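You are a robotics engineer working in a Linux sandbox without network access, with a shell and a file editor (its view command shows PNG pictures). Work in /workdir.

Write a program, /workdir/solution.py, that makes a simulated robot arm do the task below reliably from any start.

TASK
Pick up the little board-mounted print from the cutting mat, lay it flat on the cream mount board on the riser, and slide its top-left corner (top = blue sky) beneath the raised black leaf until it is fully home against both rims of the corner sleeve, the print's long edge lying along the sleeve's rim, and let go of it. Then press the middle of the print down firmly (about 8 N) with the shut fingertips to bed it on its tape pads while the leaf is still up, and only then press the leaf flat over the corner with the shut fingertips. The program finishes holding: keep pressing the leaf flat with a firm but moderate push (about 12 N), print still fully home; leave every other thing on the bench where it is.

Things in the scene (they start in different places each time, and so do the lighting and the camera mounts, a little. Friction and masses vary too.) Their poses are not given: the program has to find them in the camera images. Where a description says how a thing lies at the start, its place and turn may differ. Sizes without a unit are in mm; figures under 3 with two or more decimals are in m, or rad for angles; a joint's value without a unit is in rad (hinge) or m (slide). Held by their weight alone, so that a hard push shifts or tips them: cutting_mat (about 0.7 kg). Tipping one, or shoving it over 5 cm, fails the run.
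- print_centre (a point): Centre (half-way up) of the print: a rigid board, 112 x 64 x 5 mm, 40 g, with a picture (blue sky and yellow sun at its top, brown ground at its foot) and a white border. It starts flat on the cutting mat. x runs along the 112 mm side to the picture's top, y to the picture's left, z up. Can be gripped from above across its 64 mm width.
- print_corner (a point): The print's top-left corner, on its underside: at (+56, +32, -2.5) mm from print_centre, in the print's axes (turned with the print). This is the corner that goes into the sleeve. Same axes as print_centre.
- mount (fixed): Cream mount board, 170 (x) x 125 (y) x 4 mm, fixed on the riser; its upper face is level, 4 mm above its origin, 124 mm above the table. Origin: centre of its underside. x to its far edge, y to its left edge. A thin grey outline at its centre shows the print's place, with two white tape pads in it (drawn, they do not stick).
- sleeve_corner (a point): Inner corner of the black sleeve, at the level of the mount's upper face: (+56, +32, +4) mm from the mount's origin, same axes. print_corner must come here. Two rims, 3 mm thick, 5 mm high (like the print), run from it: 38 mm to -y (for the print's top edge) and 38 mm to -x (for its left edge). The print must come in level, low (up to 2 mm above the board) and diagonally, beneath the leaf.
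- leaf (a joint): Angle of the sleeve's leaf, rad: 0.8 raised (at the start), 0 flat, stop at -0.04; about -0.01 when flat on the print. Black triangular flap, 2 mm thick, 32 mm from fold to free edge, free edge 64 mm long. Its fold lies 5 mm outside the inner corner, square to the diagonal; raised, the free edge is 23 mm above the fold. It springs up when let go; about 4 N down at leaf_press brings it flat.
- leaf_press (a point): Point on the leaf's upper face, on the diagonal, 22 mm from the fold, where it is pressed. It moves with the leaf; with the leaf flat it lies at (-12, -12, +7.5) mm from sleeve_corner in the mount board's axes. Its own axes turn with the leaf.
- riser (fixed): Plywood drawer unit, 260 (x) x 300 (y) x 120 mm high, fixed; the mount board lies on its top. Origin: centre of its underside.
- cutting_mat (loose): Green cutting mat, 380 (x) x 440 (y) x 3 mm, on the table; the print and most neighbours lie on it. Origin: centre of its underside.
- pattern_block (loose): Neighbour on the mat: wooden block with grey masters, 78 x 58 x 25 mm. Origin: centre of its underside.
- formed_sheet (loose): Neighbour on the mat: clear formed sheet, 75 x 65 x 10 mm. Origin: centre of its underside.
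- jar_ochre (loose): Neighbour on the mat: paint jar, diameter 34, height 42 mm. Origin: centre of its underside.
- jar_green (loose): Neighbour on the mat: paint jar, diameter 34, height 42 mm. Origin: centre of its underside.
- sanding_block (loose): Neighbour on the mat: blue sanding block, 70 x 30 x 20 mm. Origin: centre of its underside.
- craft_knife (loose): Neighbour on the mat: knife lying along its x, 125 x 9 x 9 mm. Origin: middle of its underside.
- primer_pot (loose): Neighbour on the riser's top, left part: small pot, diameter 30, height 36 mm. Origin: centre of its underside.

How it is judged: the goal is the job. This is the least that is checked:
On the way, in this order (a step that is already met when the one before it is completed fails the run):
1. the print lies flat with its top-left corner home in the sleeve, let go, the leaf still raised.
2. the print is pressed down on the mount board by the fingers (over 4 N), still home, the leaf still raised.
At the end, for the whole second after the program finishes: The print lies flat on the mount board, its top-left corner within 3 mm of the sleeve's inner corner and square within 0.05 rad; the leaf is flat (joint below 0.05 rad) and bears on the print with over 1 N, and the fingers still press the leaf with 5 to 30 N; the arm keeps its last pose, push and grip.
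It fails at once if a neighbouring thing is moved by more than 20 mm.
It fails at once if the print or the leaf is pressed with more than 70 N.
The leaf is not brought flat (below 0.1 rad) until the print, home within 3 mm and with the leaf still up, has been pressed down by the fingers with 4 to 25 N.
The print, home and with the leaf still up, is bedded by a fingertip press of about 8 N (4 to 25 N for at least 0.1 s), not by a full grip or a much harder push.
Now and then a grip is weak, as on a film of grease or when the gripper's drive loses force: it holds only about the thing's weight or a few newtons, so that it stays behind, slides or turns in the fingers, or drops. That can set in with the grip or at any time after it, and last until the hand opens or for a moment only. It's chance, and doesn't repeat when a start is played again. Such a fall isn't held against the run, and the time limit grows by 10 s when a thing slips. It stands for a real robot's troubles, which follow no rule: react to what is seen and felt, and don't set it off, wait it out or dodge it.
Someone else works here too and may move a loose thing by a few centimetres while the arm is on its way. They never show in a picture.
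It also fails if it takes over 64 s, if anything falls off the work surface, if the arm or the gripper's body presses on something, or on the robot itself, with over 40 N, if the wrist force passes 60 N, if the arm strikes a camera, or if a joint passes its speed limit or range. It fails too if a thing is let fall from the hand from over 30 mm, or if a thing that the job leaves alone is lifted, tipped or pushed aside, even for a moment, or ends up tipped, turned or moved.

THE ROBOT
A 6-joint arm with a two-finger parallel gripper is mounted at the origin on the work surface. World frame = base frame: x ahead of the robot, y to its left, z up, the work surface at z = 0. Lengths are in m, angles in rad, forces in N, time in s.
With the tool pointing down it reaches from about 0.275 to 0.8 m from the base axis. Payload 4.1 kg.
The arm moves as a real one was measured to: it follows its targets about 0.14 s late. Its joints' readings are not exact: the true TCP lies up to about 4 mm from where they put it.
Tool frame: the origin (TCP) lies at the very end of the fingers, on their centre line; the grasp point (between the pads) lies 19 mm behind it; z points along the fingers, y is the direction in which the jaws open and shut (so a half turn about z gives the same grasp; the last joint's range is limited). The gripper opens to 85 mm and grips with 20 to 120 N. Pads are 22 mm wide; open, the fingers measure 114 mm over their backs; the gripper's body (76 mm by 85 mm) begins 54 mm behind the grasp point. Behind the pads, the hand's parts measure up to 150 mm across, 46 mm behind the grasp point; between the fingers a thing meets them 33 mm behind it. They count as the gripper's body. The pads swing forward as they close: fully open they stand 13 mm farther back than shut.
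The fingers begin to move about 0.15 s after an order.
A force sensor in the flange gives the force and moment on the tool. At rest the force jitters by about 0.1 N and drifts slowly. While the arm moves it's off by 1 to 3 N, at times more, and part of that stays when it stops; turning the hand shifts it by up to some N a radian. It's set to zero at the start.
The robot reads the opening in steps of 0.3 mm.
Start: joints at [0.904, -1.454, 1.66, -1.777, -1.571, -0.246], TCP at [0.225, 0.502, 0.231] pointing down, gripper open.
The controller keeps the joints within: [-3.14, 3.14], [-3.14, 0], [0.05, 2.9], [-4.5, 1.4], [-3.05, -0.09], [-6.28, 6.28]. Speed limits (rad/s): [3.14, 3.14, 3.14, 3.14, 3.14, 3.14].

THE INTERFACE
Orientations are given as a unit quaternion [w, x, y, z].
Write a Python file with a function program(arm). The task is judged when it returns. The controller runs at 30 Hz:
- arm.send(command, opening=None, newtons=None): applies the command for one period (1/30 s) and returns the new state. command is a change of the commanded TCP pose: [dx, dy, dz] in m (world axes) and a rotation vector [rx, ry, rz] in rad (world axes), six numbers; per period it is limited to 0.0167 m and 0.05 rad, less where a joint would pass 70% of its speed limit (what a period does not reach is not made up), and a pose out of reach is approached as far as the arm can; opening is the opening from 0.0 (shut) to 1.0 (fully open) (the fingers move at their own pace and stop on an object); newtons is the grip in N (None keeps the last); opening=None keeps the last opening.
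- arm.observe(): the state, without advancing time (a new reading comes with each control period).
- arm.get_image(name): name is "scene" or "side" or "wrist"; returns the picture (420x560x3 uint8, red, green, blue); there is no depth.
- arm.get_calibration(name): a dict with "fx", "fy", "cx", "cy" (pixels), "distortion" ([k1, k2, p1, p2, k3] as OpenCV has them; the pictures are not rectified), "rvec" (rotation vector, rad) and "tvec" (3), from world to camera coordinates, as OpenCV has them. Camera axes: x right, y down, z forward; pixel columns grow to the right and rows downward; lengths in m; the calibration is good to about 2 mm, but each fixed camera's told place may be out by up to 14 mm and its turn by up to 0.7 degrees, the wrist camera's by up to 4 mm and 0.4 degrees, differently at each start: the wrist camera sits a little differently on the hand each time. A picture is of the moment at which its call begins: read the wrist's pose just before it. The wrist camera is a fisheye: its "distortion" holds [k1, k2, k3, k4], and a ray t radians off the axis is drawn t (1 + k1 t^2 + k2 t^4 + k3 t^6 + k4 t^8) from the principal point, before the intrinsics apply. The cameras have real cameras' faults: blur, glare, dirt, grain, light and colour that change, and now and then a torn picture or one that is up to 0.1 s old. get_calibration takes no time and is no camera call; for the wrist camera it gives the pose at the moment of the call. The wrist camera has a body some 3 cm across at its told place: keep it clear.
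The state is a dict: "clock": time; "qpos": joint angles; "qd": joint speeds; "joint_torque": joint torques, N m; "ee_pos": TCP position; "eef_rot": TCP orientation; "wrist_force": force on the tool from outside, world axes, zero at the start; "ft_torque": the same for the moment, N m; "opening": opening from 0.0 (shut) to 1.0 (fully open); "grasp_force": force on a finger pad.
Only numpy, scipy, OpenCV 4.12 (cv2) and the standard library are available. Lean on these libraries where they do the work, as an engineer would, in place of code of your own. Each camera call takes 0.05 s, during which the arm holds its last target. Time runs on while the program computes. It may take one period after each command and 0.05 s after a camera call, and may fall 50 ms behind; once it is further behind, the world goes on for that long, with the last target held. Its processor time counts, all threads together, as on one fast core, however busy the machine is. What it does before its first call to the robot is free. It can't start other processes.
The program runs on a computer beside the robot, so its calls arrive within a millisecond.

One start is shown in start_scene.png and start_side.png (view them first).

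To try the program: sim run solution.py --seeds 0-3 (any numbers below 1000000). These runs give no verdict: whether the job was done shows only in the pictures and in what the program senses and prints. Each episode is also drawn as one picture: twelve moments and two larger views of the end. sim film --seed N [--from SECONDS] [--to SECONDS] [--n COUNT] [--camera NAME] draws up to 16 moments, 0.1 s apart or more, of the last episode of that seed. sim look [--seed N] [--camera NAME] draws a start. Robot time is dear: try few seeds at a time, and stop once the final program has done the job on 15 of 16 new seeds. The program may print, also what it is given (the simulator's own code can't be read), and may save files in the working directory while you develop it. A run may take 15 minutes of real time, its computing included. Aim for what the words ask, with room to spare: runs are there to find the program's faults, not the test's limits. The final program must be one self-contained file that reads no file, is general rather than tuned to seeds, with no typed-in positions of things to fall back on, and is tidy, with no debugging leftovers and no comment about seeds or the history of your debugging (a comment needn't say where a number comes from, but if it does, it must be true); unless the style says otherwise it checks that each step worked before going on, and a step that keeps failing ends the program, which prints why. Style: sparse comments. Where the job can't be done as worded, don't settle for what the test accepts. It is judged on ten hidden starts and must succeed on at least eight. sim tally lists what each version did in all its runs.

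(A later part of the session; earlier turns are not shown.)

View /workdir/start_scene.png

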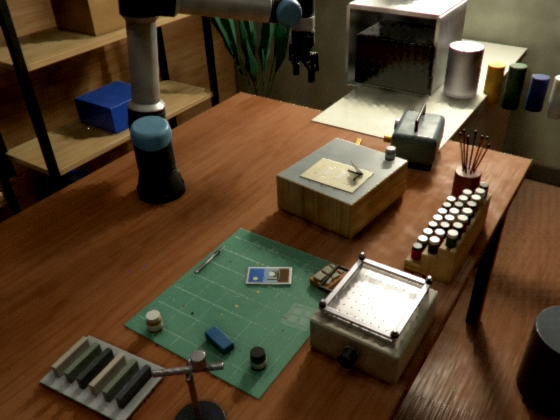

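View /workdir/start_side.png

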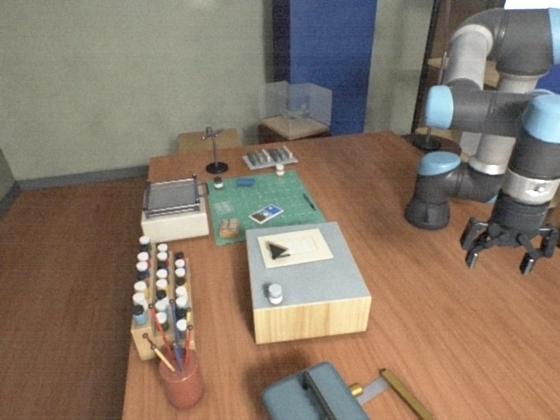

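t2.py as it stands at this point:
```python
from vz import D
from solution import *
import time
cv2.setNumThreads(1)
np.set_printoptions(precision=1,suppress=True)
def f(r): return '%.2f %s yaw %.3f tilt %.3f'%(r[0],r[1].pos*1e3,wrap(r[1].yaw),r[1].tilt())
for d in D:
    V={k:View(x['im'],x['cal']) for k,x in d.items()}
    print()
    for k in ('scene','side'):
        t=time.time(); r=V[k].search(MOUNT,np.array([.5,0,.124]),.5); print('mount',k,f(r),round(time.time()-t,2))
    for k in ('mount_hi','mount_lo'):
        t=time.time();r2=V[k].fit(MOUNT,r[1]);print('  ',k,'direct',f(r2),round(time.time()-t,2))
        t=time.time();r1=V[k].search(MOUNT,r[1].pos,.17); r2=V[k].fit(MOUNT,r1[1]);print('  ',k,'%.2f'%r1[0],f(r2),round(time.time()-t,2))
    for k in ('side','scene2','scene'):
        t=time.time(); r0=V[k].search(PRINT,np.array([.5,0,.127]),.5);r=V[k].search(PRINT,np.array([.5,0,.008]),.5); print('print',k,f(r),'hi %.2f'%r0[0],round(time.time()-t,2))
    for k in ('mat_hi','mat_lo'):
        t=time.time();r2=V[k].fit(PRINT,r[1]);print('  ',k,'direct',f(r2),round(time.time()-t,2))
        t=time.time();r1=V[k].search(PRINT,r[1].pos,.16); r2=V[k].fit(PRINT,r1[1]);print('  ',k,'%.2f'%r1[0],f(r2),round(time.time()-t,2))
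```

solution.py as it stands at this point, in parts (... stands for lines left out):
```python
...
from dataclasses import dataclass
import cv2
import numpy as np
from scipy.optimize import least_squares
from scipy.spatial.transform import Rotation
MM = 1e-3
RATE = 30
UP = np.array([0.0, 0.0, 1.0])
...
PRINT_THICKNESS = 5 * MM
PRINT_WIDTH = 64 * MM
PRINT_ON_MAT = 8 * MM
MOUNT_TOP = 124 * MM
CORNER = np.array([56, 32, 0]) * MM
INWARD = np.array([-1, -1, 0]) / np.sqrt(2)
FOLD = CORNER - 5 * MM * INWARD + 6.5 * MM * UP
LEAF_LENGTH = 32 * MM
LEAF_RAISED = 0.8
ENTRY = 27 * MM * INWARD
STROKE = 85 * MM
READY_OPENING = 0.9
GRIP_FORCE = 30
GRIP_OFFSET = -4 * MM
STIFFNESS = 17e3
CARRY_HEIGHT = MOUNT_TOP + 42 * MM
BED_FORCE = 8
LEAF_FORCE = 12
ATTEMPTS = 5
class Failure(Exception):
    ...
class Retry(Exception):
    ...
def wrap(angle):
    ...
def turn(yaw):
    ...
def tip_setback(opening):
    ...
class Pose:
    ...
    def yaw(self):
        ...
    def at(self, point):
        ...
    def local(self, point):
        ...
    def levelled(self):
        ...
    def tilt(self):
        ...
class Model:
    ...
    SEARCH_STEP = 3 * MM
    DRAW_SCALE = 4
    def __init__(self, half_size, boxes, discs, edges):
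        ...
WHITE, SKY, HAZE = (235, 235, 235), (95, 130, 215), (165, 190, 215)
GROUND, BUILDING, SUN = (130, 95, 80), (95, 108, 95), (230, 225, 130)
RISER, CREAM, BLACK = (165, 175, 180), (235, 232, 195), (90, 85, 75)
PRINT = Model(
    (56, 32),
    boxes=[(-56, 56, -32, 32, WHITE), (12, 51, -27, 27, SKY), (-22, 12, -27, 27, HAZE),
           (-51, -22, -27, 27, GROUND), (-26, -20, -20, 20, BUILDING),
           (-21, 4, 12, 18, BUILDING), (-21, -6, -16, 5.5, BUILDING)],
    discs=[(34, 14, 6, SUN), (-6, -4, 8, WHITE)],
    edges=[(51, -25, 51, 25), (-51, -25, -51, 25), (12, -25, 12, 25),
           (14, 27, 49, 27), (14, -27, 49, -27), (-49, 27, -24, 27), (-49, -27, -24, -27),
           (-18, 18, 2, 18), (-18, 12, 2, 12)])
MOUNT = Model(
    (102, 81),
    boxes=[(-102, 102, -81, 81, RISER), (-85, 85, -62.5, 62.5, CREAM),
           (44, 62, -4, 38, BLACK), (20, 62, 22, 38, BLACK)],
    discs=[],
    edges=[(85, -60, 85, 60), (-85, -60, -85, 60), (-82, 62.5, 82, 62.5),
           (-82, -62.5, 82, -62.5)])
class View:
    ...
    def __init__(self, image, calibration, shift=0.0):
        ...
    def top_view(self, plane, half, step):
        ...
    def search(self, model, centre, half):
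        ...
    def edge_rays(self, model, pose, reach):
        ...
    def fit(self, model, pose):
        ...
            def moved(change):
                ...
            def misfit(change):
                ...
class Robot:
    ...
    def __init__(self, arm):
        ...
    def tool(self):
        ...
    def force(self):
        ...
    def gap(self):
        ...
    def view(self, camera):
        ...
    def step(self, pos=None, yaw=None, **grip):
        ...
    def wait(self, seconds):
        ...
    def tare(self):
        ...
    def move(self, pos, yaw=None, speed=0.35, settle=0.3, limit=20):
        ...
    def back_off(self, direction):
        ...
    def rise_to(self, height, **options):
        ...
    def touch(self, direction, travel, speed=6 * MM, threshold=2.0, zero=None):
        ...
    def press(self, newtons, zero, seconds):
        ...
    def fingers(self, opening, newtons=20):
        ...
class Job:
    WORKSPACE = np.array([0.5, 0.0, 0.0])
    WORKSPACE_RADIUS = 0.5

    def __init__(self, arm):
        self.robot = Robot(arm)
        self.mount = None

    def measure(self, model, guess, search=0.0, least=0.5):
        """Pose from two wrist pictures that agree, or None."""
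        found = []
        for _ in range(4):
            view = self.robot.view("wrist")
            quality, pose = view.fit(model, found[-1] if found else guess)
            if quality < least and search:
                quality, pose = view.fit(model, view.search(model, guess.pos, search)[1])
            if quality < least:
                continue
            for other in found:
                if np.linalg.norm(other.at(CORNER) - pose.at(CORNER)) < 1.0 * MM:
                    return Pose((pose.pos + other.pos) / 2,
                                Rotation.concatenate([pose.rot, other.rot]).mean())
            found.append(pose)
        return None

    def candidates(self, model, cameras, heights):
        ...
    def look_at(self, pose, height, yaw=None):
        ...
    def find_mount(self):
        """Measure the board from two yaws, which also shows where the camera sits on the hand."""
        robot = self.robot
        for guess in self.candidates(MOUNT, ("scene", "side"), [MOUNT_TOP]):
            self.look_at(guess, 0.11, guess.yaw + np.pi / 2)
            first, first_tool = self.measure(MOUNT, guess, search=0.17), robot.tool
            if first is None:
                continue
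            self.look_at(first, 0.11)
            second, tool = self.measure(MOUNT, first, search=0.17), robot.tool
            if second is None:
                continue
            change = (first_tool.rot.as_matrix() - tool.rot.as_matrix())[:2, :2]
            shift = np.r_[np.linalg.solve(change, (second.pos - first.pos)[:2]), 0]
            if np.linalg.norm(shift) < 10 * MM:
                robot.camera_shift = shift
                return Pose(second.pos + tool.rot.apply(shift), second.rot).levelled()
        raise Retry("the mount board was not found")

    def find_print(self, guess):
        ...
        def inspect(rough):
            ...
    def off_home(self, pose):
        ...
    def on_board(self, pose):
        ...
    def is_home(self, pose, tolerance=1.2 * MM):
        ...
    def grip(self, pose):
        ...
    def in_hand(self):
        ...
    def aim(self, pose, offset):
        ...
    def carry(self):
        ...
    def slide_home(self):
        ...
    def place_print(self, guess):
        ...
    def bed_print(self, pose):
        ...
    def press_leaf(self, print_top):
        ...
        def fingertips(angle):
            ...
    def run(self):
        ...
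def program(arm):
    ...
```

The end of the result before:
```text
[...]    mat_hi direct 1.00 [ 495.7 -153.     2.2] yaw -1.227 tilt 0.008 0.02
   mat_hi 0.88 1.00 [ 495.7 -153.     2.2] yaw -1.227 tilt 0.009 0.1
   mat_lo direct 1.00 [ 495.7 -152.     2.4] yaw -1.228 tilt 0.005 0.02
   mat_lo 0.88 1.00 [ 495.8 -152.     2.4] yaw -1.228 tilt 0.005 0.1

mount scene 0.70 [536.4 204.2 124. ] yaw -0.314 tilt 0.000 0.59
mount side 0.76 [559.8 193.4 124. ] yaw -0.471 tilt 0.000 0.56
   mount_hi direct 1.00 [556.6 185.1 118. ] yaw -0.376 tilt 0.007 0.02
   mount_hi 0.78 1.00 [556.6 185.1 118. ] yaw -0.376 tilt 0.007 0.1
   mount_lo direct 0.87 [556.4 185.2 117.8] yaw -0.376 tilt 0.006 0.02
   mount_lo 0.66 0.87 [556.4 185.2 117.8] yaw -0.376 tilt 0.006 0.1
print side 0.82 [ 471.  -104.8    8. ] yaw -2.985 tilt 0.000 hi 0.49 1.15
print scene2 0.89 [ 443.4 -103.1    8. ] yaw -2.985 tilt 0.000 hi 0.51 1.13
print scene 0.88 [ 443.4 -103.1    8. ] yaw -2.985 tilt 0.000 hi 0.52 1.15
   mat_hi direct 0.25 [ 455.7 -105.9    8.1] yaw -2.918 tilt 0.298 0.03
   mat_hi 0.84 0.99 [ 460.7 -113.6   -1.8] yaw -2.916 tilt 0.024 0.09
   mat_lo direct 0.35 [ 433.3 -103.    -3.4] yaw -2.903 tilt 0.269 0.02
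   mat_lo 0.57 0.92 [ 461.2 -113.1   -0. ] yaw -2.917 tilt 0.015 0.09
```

```bash
cd /workdir; python3 - <<'E'
s=open('solution.py').read()
s=s.replace('''search=0.0, least=0.5):''','''search=0.0, least=0.68):''')
s=s.replace('''            if quality < least and search:
                quality, pose = view.fit(model, view.search(model, guess.pos, search)[1])
''','''            if quality < 0.8 and search:
                other = view.fit(model, view.search(model, guess.pos, search)[1])
                quality, pose = max((quality, pose), other, key=lambda fit: fit[0])
''')
s=s.replace('''        for guess in self.candidates(MOUNT, ("scene", "side"), [MOUNT_TOP]):
            self.look_at(guess, 0.11, guess.yaw + np.pi / 2)
''','''
        def x_away(pose):
            return Pose(pose.pos, turn(wrap(2 * pose.yaw) / 2))

        for guess in map(x_away, self.candidates(MOUNT, ("scene", "side"), [MOUNT_TOP])):
            self.look_at(guess, 0.11, guess.yaw + np.pi / 2)
''')
s=s.replace("self.look_at(first, 0.11)","self.look_at(x_away(first), 0.11)")
s=s.replace("return Pose(second.pos + tool.rot.apply(shift), second.rot).levelled()","return x_away(Pose(second.pos + tool.rot.apply(shift), second.rot))")
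open('solution.py','w').write(s)
E
cat > hooks.py <<'E'

import pickle
np.set_printoptions(precision=1,suppress=True)
LOG=[];IMS=[];J={}
def _f(p): return None if p is None else '%s yaw %.3f tilt %.3f'%(p.pos*1e3,p.yaw,p.tilt())
_st=Robot.step
def _step(self,*a,**k):
    try: _st(self,*a,**k)
    finally: LOG.append((dict(self.state),self.pos.copy(),self.yaw))
Robot.step=_step
_vw=Robot.view
def _view(self,c):
    v=_vw(self,c); IMS.append((self.state['clock'],c,v.image.astype(np.uint8),self.arm.get_calibration(c))); return v
Robot.view=_view
_fit=View.fit; Q=[]
def fit(self,*a):
    r=_fit(self,*a); Q.append(round(float(r[0]),2)); return r
View.fit=fit
_me=Job.measure
def measure(self,model,*a,**k):
    Q.clear(); p=_me(self,model,*a,**k); ex=''
    if p is not None and model is PRINT:
        c,an=self.off_home(p); ex='tool in print %s'%(p.local(self.robot.tool.pos)*1e3)
        if np.linalg.norm(c)<.06: ex+=' OFF %s %.3f'%(c*1e3,an)
    print(' %.1f %s %s %s %s'%(self.robot.state['clock'],'P' if model is PRINT else 'M',Q,_f(p),ex)); return p
Job.measure=measure
_to=Robot.touch
def touch(self,d,*a,**k):
    p0=self.pos; r=_to(self,d,*a,**k); print(' %.1f touch %s %s after %.1f at %s'%(self.state['clock'],d,r,np.linalg.norm(self.pos-p0)*1e3,self.pos*1e3)); return r
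Robot.touch=touch
_pr=Robot.press
def press(self,n,z,s):
    n0=len(LOG); r=_pr(self,n,z,s); print(' %.1f press %s F %s max %.1f at %s'%(self.state['clock'],r,self.force-z,max(l[0]['wrist_force'][2]-z[2] for l in LOG[n0:]),self.tool.pos*1e3)); return r
Robot.press=press
_fm=Job.find_mount
def fm(self):
    r=_fm(self); print(' shift',self.robot.camera_shift*1e3,_f(r)); return r
Job.find_mount=fm
_p=program
def program(arm):
    key='%d'%(abs(arm.get_calibration('scene')['tvec'][0])*1e5); print('key',key)
    _p(arm)
    pickle.dump((LOG,IMS),open('d/r_%s.pkl'%key,'wb'))
E
cat solution.py hooks.py > dev.py; sim run dev.py --seeds 0-1
```

```text
seed 0: ran (57.64 s, 2.12 s of it while the program computed)
  peaks (forces smoothed over 0.04 s; joint_speed as a share of its limit): {'wrist_N': 11.28, 'joint_speed': 0.58}
  printed:
    key 41953
     4.0 M [0.97, 1.0] [551.8 183.8 122.9] yaw -0.016 tilt 0.016 
     5.9 M [0.87, 0.7, 0.7] [550.5 185.7 123.6] yaw -0.015 tilt 0.004 
     shift [ 1.6 -0.3  0. ] [552.1 185.4 123.6] yaw -0.015 tilt 0.000
     9.2 P [0.33, 1.0, 1.0] [ 534.5 -320.     4.9] yaw 2.219 tilt 0.010 tool in print [ 1.7  2.2 63.1]
     11.1 P [1.0, 1.0] [ 534.7 -319.3    5.4] yaw 2.222 tilt 0.006 tool in print [-4.4  0.7 -3.3]
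     12.9 touch [-0. -0. -1.] True after 9.6 at [ 537.1 -322.4   -9.5]
     16.7 P [1.0, 1.0] [532.6 165.8 176. ] yaw -0.015 tilt 0.012 tool in print [ -4.    0.6 -10.1] OFF [-19.2 -19.9  48.1] 0.000
     19.4 touch [-0. -0. -1.] True after 5.8 at [528.7 167.4 116.7]
     19.6 P [1.0, 1.0] [532.8 166.6 126.9] yaw -0.015 tilt 0.007 tool in print [ -4.    0.7 -10.2] OFF [-19.  -19.1  -1.4] 0.000
     22.0 touch [0. 1. 0.] True after 1.6 at [546.1 185.9 117.5]
     23.1 touch [ 1. -0.  0.] True after 1.6 at [547.6 185.4 117.5]
     24.8 P [0.95, 0.96] [551.6 185.3 125.8] yaw -0.016 tilt 0.006 tool in print [-19.5  -0.2  62.7] OFF [-0.5 -0.2 -3. ] -0.000
     26.6 P [0.93, 0.94] [551.5 184.8 126.6] yaw -0.017 tilt 0.007 tool in print [-4.   0.5 -3.6] OFF [-0.5 -0.7 -2.1] -0.002
     28.4 touch [-0. -0. -1.] True after 9.5 at [547.5 184.9 111.5]
     29.0 P [0.95, 0.94] [551.6 184.1 126.6] yaw -0.015 tilt 0.004 tool in print [ -4.    0.8 -10.3] OFF [-0.5 -1.3 -2. ] 0.000
     30.6 touch [0. 1. 0.] True after 1.6 at [546.1 185.9 116.7]
     31.7 touch [ 1. -0.  0.] True after 1.6 at [547.7 185.4 116.7]
     33.3 P [0.95, 0.97] [551.6 185.2 125.9] yaw -0.014 tilt 0.005 tool in print [-19.5  -0.1  62.6] OFF [-0.5 -0.1 -3. ] 0.001
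     35.1 P [0.94, 0.93] [551.5 184.8 126.6] yaw -0.014 tilt 0.008 tool in print [-4.   0.5 -3.5] OFF [-0.6 -0.5 -2. ] 0.001
     37.0 touch [-0. -0. -1.] True after 9.6 at [547.5 184.9 111.5]
     37.6 P [0.95, 0.95] [551.6 184.1 126.6] yaw -0.012 tilt 0.006 tool in print [ -4.    0.8 -10.3] OFF [-0.6 -1.1 -2. ] 0.003
    37.6 s: the print does not lie flat on the board
     39.0 P [0.93, 0.95] [551.5 184.6 125.9] yaw -0.010 tilt 0.020 tool in print [-23.7  -0.9  60.4] OFF [-0.7 -0.5 -3.1] 0.005
     40.8 P [0.95, 0.96] [551.6 184.1 126.8] yaw -0.011 tilt 0.008 tool in print [-4.1  0.6 -3.6] OFF [-0.6 -1.1 -1.9] 0.004
     42.6 touch [-0. -0. -1.] True after 9.6 at [547.6 184.1 111.5]
     43.2 P [0.94, 0.95] [551.6 183.4 126.6] yaw -0.010 tilt 0.004 tool in print [ -3.9   0.8 -10.3] OFF [-0.6 -1.7 -1.9] 0.005
     44.8 touch [0. 1. 0.] True after 1.6 at [546.2 185.9 116.8]
     45.9 touch [ 1. -0.  0.] True after 1.6 at [547.8 185.4 116.8]
     47.6 P [0.95, 0.96] [551.6 185.2 126. ] yaw -0.014 tilt 0.002 tool in print [-19.5   0.1  62.5] OFF [-0.5 -0.2 -2.7] 0.001
     49.4 P [0.95, 0.94] [551.5 184.8 126.6] yaw -0.014 tilt 0.006 tool in print [-4.   0.4 -3.4] OFF [-0.6 -0.6 -1.9] 0.001
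     51.2 touch [-0. -0. -1.] True after 9.6 at [547.5 184.9 111.6]
     51.8 P [0.94, 0.95] [551.6 184.1 126.6] yaw -0.012 tilt 0.006 tool in print [ -4.    0.8 -10.3] OFF [-0.6 -1.2 -2. ] 0.003
     53.4 touch [0. 1. 0.] True after 1.6 at [546.1 185.9 116.8]
     54.5 touch [ 1. -0.  0.] True after 1.6 at [547.7 185.5 116.8]
     56.2 P [0.96, 0.96] [551.6 185.3 125.8] yaw -0.014 tilt 0.007 tool in print [-19.6  -0.2  62.7] OFF [-0.5 -0.1 -3.1] 0.001
    gave up: the print could not be brought home
seed 1: ran (37.54 s, 1.76 s of it while the program computed)
  peaks (forces smoothed over 0.04 s; joint_speed as a share of its limit): {'wrist_N': 17.33, 'joint_speed': 0.42}
  printed:
    key 42698
     3.9 M [1.0, 1.0] [537.9 199.2 121.5] yaw 0.133 tilt 0.008 
     5.8 M [1.0, 1.0] [539.9 205.2 121.6] yaw 0.134 tilt 0.007 
     shift [ 1.4 -4.2  0. ] [541.9 201.3 121.6] yaw 0.134 tilt 0.000
     9.0 P [1.0, 1.0] [ 484.1 -111.8    6.2] yaw -2.134 tilt 0.018 tool in print [-22.2   8.4  62.3]
     10.8 P [1.0, 1.0] [ 483.5 -111.3    6.1] yaw -2.134 tilt 0.013 tool in print [-3.8  0.8 -2.8]
     12.7 touch [-0. -0. -1.] True after 10.5 at [ 485.7 -107.9   -9.2]
     16.5 P [0.99, 0.99] [525.3 179.  176.2] yaw 0.135 tilt 0.009 tool in print [ -3.9   0.7 -10.2] OFF [-19.4 -19.8  50.2] 0.001
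     19.0 touch [-0. -0. -1.] True after 4.0 at [521.7 180.  116.3]
     19.2 P [0.99, 0.99] [525.6 179.8 126.7] yaw 0.135 tilt 0.005 tool in print [ -3.8   0.7 -10.3] OFF [-19.  -19.    0.1] 0.001
     21.7 touch [-0.1  1.   0. ] True after 2.1 at [536.  201.3 117.1]
     22.9 touch [1.  0.1 0. ] True after 1.8 at [537.8 201.1 117.1]
     24.5 P [0.95, 0.95] [541.4 201.1 126.2] yaw 0.133 tilt 0.007 tool in print [-19.1   0.3  60.4] OFF [-0.5 -0.1  0.1] -0.001
     28.2 touch [-0. -0. -1.] True after 5.9 at [541.4 201.1 126.3]
     29.4 press True F [-3.3 -0.5  7.9] max 7.9 at [541.5 201.1 126.3]
     30.0 P [0.77, 0.78] [541.6 201.  126.5] yaw 0.133 tilt 0.011 tool in print [ 0.1 -0.2 39.1] OFF [-0.3 -0.3  0. ] -0.001
     34.7 touch [-0. -0. -1.] True after 1.8 at [581.6 225.3 128.2]
     36.2 press True F [-6.1 -3.4 11.9] max 11.9 at [581.7 225.2 128.2]
    done: the print is home and bedded, and the leaf is held flat
seed 0 drawn, picture: /workdir/pics/film_10_0.png
seed 1 drawn, picture: /workdir/pics/film_10_1.png
2 run
```

View /workdir/pics/film_10_1.png

```bash
cd /workdir; cat > pl.py <<'E'
import pickle,sys,cv2,numpy as np
L,I=pickle.load(open('d/r_%s.pkl'%sys.argv[1],'rb'))
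ims=[];last=-9
for t,c,im,_ in I:
    if t-last>.5 and c=='wrist':
        im=im.copy();cv2.putText(im,'%.1f'%t,(5,25),0,.8,(255,0,0),2); ims.append(im);last=t
ims=ims[:16]
while len(ims)%4: ims.append(ims[0]*0)
cv2.imwrite('d/t.png',np.vstack([np.hstack(ims[i:i+4]) for i in range(0,len(ims),4)])[...,::-1])
np.set_printoptions(precision=1,suppress=True)
if len(sys.argv)>2:
  for s,p,y in L[::int(sys.argv[4]) if len(sys.argv)>4 else 1]:
    if float(sys.argv[2])<s['clock']<float(sys.argv[3]): print('%.2f'%s['clock'],p*1e3,s['ee_pos']*1e3,s['wrist_force'],'%.1f %.1f'%(s['opening']*85,s['grasp_force']))
E
python3 pl.py 42698 31.5 38 3;python3 pl.py 41953 19.5 24.2 2
```

View /workdir/d/t.png

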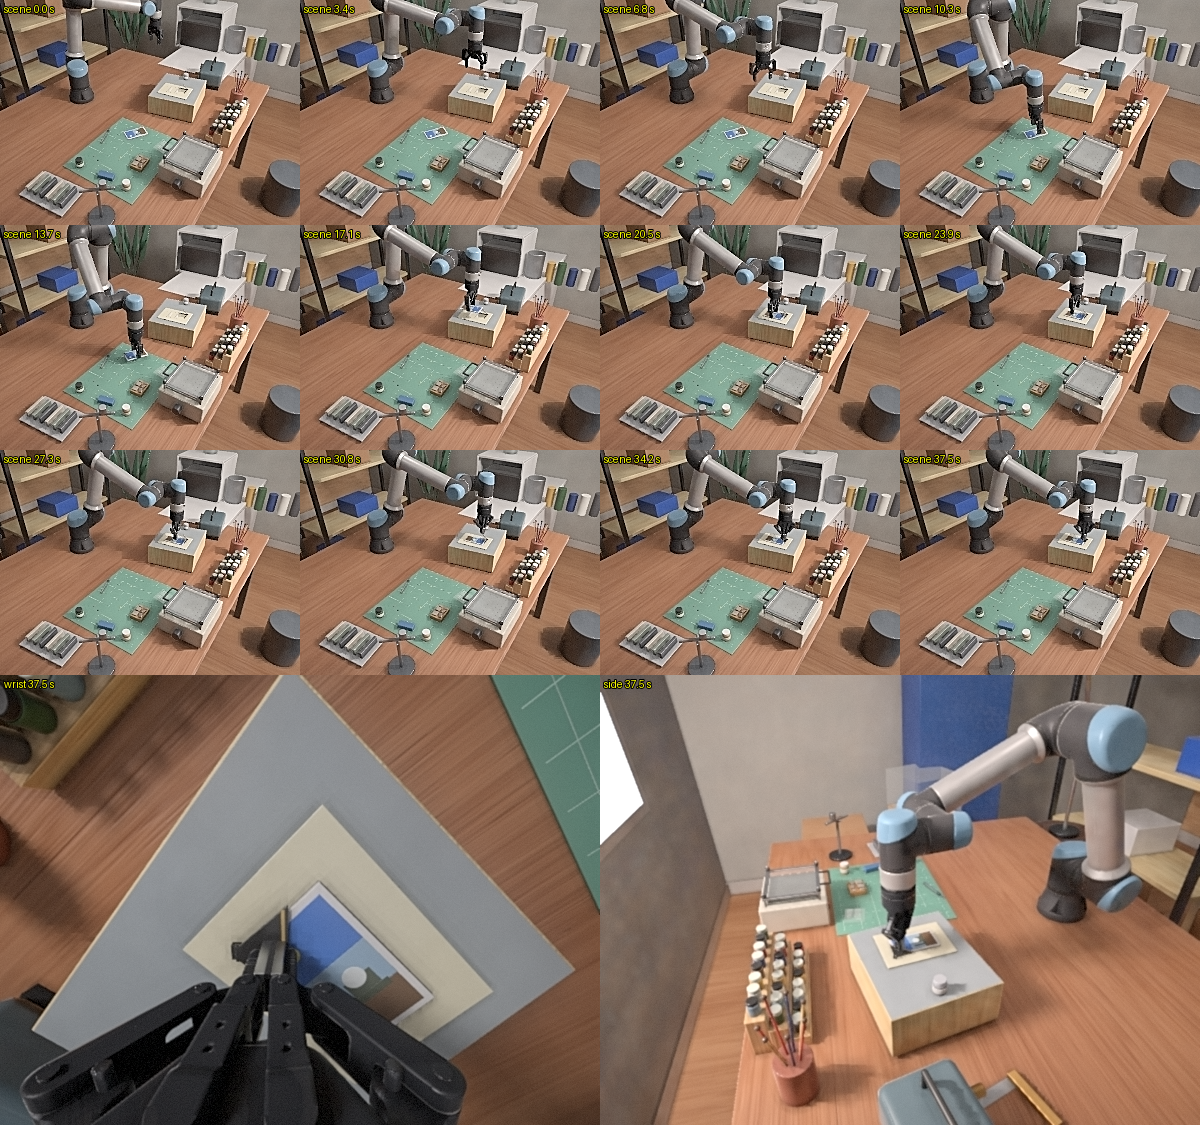

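```text
31.54 [585.4 230.3 155.7] [585.3 230.3 156.6] [-4.3  1.4 -0.2] 0.0 0.0
31.64 [585.4 230.3 155.7] [585.3 230.3 155.9] [-4.7  1.5  0.2] 0.0 0.0
31.74 [585.4 230.3 155.7] [585.3 230.3 155.8] [-4.8  1.2  0.4] 0.0 0.0
31.84 [585.4 230.3 155.7] [585.3 230.3 155.7] [-4.9  1.3  0.5] 0.0 0.0
31.94 [585.4 230.3 155.7] [585.3 230.3 155.7] [-4.9  1.3  0.1] 0.0 0.0
32.04 [585.4 230.3 155.3] [585.3 230.3 155.7] [-4.8  1.3  0.5] 0.0 0.0
32.14 [585.4 230.3 153.4] [585.4 230.3 155.3] [-4.6  1.4 -0. ] 0.0 0.0
32.24 [585.4 230.3 151.9] [585.4 230.3 153.8] [-4.9  0.8  0.4] 0.0 0.0
32.34 [585.4 230.3 151.7] [585.3 230.3 152.4] [-4.7  1.6  0.2] 0.0 0.0
32.44 [584.6 229.4 150.5] [585.3 230.1 151.7] [-4.7  1.6  0.2] 0.0 0.0
32.54 [584.  228.5 149.3] [584.8 229.5 150.8] [-4.6  1.8  0.7] 0.0 0.1
32.64 [583.4 227.7 148. ] [584.2 228.7 149.7] [-4.8  1.1  1.1] 0.0 0.6
32.74 [582.8 226.9 146.7] [583.5 227.9 148.5] [-6.   0.2  2.6] 0.0 1.0
32.84 [582.2 226.2 145.3] [582.9 227.  147.2] [-7.   0.1  3.3] 0.0 1.5
32.94 [581.7 225.5 143.8] [582.3 226.3 145.8] [-7.6 -0.1  4.6] 0.0 1.9
33.04 [581.6 225.3 142.3] [581.8 225.6 144.4] [-7.5 -0.5  3.5] 0.0 1.6
33.14 [581.6 225.3 140.8] [581.6 225.2 142.9] [-6.5 -0.5  3. ] 0.0 1.4
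33.24 [581.6 225.3 139.3] [581.6 225.1 141.4] [-6.3 -1.   3.8] 0.0 1.4
33.34 [581.6 225.3 137.7] [581.6 225.1 139.9] [-6.  -0.5  3.4] 0.0 1.3
33.44 [581.6 225.3 136.1] [581.6 225.1 138.3] [-6.5 -0.7  3. ] 0.0 1.5
33.54 [581.6 225.3 134.4] [581.6 225.1 136.7] [-6.6  0.1  3.3] 0.0 1.3
33.64 [581.6 225.3 132.8] [581.6 225.2 135.1] [-5.5 -0.1  3.2] 0.0 1.0
33.74 [581.6 225.3 131.2] [581.6 225.2 133.5] [-5.9  0.4  2.6] 0.0 1.1
33.84 [581.6 225.3 130. ] [581.6 225.2 131.8] [-6.   0.3  2.8] 0.0 1.2
33.94 [581.6 225.3 129.7] [581.6 225.2 130.5] [-6.1 -0.2  2.5] 0.0 1.2
34.04 [581.6 225.3 129.4] [581.6 225.1 130. ] [-6.4 -1.1  2.6] 0.0 1.3
34.14 [581.6 225.3 129.1] [581.6 225.1 129.6] [-6.1 -1.1  3. ] 0.0 1.3
34.24 [581.6 225.3 128.8] [581.6 225.1 129.3] [-6.6 -1.   3.3] 0.0 1.3
34.34 [581.6 225.3 128.5] [581.6 225.1 129. ] [-6.8 -1.2  3.1] 0.0 1.4
34.44 [581.6 225.3 128.2] [581.6 225.1 128.7] [-6.6 -1.   3.5] 0.0 1.5
34.54 [581.6 225.3 127.9] [581.6 225.2 128.4] [-6.6 -0.6  4.4] -0.0 1.9
34.64 [581.6 225.3 127.6] [581.6 225.2 128.3] [-7.8 -1.1  7. ] -0.0 3.2
34.74 [581.6 225.3 128.2] [581.7 225.2 128.2] [-8.7 -1.1  7.7] -0.0 3.7
34.84 [581.6 225.3 128.1] [581.6 225.2 128.4] [-6.9 -1.1  4.5] -0.0 2.0
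34.94 [581.6 225.3 127.9] [581.6 225.2 128.3] [-6.9 -1.   4.5] -0.0 2.0
35.04 [581.6 225.3 127.8] [581.6 225.2 128.3] [-7.3 -0.9  5.7] -0.0 2.7
35.14 [581.6 225.3 127.7] [581.6 225.2 128.3] [-8.  -1.1  7.1] -0.0 3.4
35.24 [581.6 225.3 127.6] [581.7 225.2 128.2] [-9.  -1.3  8.5] -0.0 4.0
35.34 [581.6 225.3 127.5] [581.7 225.2 128.2] [-9.3 -1.5  9.4] -0.0 4.5
35.44 [581.6 225.3 127.5] [581.7 225.2 128.2] [-9.6 -1.7 10.3] -0.0 4.8
35.54 [581.6 225.3 127.4] [581.7 225.2 128.2] [-10.1  -1.8  10.5] -0.0 5.1
35.64 [581.6 225.3 127.4] [581.7 225.2 128.2] [-10.3  -1.7  11.1] -0.0 5.3
35.74 [581.6 225.3 127.4] [581.7 225.2 128.2] [-10.6  -1.7  11.1] -0.0 5.5
35.84 [581.6 225.3 127.4] [581.7 225.2 128.2] [-10.6  -1.7  11.3] -0.0 5.6
35.94 [581.6 225.3 127.3] [581.7 225.2 128.2] [-10.9  -1.6  12. ] -0.0 5.7
36.04 [581.6 225.3 127.3] [581.7 225.2 128.2] [-11.   -1.7  11.8] -0.0 5.7
36.14 [581.6 225.3 127.3] [581.7 225.2 128.2] [-11.1  -1.8  12.1] -0.0 5.8
36.24 [581.6 225.3 127.3] [581.7 225.2 128.2] [-11.   -1.9  12.2] -0.0 5.8
19.54 [528.7 167.4 116.7] [528.8 167.4 116.7] [ 3.7 -3.6  0.9] 62.5 33.0
19.71 [528.7 167.4 116.7] [528.8 167.4 116.7] [ 3.6 -3.2  0.9] 62.5 33.0
19.77 [528.7 167.4 116.9] [528.8 167.4 116.7] [ 3.5 -3.3  0.4] 62.5 32.9
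19.84 [528.7 167.4 117.3] [528.7 167.4 116.8] [ 3.7 -3.1 -0.3] 62.5 32.9
19.91 [528.7 167.4 117.5] [528.7 167.4 117. ] [ 3.5 -3.4 -0.5] 62.5 32.9
19.98 [528.7 167.4 117.5] [528.7 167.4 117.2] [ 3.5 -3.6 -0.4] 62.5 32.9
20.04 [528.9 167.6 117.5] [528.8 167.5 117.4] [ 3.4 -3.2 -0.1] 62.5 32.9
20.11 [529.5 168.2 117.5] [528.8 167.5 117.4] [ 3.9 -3.6 -0.3] 62.5 32.9
20.18 [530.5 169.2 117.5] [529.1 167.8 117.4] [ 3.8 -3.5  0.1] 62.5 32.9
20.24 [531.9 170.5 117.5] [529.8 168.5 117.4] [ 3.  -3.6 -0.4] 62.5 32.9
20.31 [533.2 171.8 117.5] [530.8 169.5 117.5] [ 3.3 -3.1 -0.6] 62.5 32.9
20.38 [534.6 173.2 117.5] [532.  170.7 117.5] [ 3.6 -4.  -0.5] 62.5 32.9
20.44 [536.  174.5 117.5] [533.3 171.9 117.4] [ 3.7 -3.1 -0.3] 62.5 32.9
20.51 [537.4 175.9 117.5] [534.7 173.3 117.4] [ 3.4 -3.6 -0.8] 62.5 32.9
20.57 [538.8 177.2 117.5] [536.1 174.6 117.4] [ 3.7 -3.6 -0.5] 62.5 32.9
20.64 [540.2 178.6 117.5] [537.5 176.  117.4] [ 3.8 -4.2 -0.9] 62.5 32.9
20.71 [541.5 179.9 117.5] [538.8 177.3 117.4] [ 3.6 -3.3 -1.3] 62.5 32.9
20.77 [542.9 181.3 117.5] [540.2 178.6 117.4] [ 2.8 -3.8 -0.4] 62.5 32.9
20.84 [544.3 182.5 117.5] [541.6 180.  117.4] [ 3.4 -3.8 -0.3] 62.5 32.9
20.91 [545.3 183.6 117.5] [543.  181.3 117.4] [ 3.2 -3.6 -1.1] 62.5 32.9
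20.98 [545.9 184.1 117.5] [544.2 182.5 117.4] [ 3.8 -3.7 -0.9] 62.5 32.9
21.04 [546.  184.3 117.5] [545.1 183.4 117.4] [ 3.1 -3.5 -0.4] 62.5 32.9
21.11 [546.  184.3 117.5] [545.6 183.9 117.4] [ 3.7 -3.7 -0.1] 62.5 32.9
21.18 [546.  184.3 117.5] [545.9 184.1 117.4] [ 3.1 -3.6 -0.2] 62.5 32.9
21.24 [546.  184.3 117.5] [546.  184.2 117.4] [ 3.3 -3.6 -0.3] 62.5 32.9
21.31 [546.  184.3 117.5] [546.  184.3 117.4] [ 3.  -3.6 -0.6] 62.5 32.9
21.38 [546.  184.3 117.5] [546.  184.3 117.4] [ 3.2 -3.6  0.2] 62.5 32.9
21.44 [546.  184.4 117.5] [546.  184.3 117.4] [ 3.2 -3.4  0. ] 62.5 32.9
21.51 [546.1 184.7 117.5] [546.  184.3 117.4] [ 3.1 -3.3 -0.4] 62.5 32.9
21.57 [546.1 185.  117.5] [546.  184.5 117.4] [ 3.4 -3.3 -0.4] 62.5 32.9
21.64 [546.1 185.2 117.5] [546.  184.7 117.4] [ 3.3 -3.2 -0.7] 62.5 32.9
21.71 [546.1 185.5 117.5] [546.  185.  117.4] [ 3.3 -3.5 -0.7] 62.5 32.9
21.77 [546.1 185.8 117.5] [546.  185.2 117.4] [ 3.5 -3.3 -0.6] 62.5 32.9
21.84 [546.1 186.  117.5] [546.  185.5 117.4] [ 3.8 -3.3 -0.2] 62.5 32.9
21.91 [546.1 186.3 117.5] [546.  185.8 117.4] [ 3.3 -4.2 -0.1] 62.5 32.9
21.98 [546.1 186.6 117.5] [546.  185.9 117.4] [ 2.9 -6.   0.1] 62.5 32.9
22.04 [546.1 185.9 117.5] [546.  185.9 117.4] [ 2.7 -6.6 -0.1] 62.5 32.9
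22.11 [546.1 185.8 117.5] [546.1 185.8 117.4] [ 3.3 -5.4 -0.4] 62.5 32.9
22.18 [546.1 185.6 117.5] [546.1 185.7 117.4] [ 3.2 -4.5 -0.2] 62.5 32.9
22.24 [546.1 185.5 117.5] [546.1 185.7 117.4] [ 3.3 -3.5 -0.5] 62.5 32.9
22.31 [546.1 185.5 117.5] [546.  185.6 117.4] [ 3.4 -3.4 -0.5] 62.5 32.9
22.38 [546.1 185.5 117.5] [546.  185.5 117.4] [ 3.7 -3.2 -0.4] 62.5 32.9
22.44 [546.1 185.5 117.5] [546.  185.5 117.4] [ 3.6 -3.2 -0.5] 62.5 32.9
22.51 [546.1 185.5 117.5] [546.  185.5 117.4] [ 3.4 -3.  -0.3] 62.5 32.9
22.57 [546.3 185.5 117.5] [546.  185.5 117.4] [ 3.2 -3.  -0.3] 62.5 32.9
22.64 [546.6 185.5 117.5] [546.2 185.5 117.4] [ 3.2 -3.4 -0.4] 62.5 32.9
22.71 [546.9 185.5 117.5] [546.4 185.5 117.4] [ 3.9 -3.2 -0.4] 62.5 32.9
22.77 [547.1 185.5 117.5] [546.6 185.5 117.4] [ 3.5 -3.5 -0.8] 62.5 32.9
22.84 [547.4 185.4 117.5] [546.9 185.5 117.4] [ 3.7 -3.2 -0.5] 62.5 32.9
22.91 [547.7 185.4 117.5] [547.1 185.5 117.4] [ 3.2 -2.9 -0.3] 62.5 32.9
22.98 [547.9 185.4 117.5] [547.4 185.5 117.4] [ 3.4 -3.  -0.4] 62.5 32.9
23.04 [548.2 185.4 117.5] [547.6 185.5 117.4] [ 1.9 -3.5 -0.1] 62.5 32.9
23.11 [547.6 185.4 117.5] [547.7 185.5 117.3] [-0.4 -3.8  0.1] 62.5 32.9
23.18 [547.6 185.5 117.4] [547.6 185.5 117.3] [ 0.7 -3.7 -0. ] 62.5 32.9
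23.24 [547.7 185.6 117.2] [547.6 185.5 117.3] [ 1.8 -3.9 -0. ] 62.5 32.9
23.31 [547.7 185.7 116.9] [547.6 185.6 117.2] [ 2.2 -3.2 -0.2] 62.5 32.9
23.38 [547.7 185.7 116.9] [547.6 185.6 117.1] [ 2.5 -3.2 -0.4] 62.5 32.9
23.44 [547.7 185.7 116.9] [547.6 185.7 116.9] [ 2.4 -3.4 -0.3] 62.5 32.9
23.51 [547.7 185.7 116.9] [547.6 185.7 116.9] [ 2.5 -3.8  0.2] 62.5 32.9
23.57 [547.7 185.7 116.9] [547.6 185.7 116.8] [ 2.3 -3.9  0.3] 62.5 32.9
23.64 [547.7 185.7 116.9] [547.6 185.7 116.8] [ 2.7 -4.1 -0.3] 63.8 1.3
23.71 [547.7 185.7 116.9] [547.6 185.7 116.9] [ 3.2 -3.5 -0.1] 72.7 0.0
23.77 [547.7 185.7 116.9] [547.7 185.7 116.9] [ 3.3 -3.4  0.2] 76.5 0.0
23.84 [547.7 185.7 116.9] [547.7 185.8 116.9] [ 3.3 -3.5  0.3] 76.5 0.0
23.91 [547.7 185.7 119.7] [547.6 185.8 116.9] [ 3.7 -3.7  0. ] 76.5 0.0
23.98 [547.7 185.7 132.4] [547.5 185.7 118.1] [ 3.6 -4.1 -1.7] 76.5 0.0
24.04 [547.7 185.7 149. ] [547.3 185.7 124.2] [ 2.4 -2.6 -2.8] 76.5 0.0
24.11 [547.7 185.7 156.3] [547.6 185.7 136. ] [ 3.9 -1.9 -0.1] 76.5 0.0
24.18 [547.4 185.7 157.3] [548.  185.8 147.2] [ 3.6 -3.4  1.6] 76.5 0.0
```

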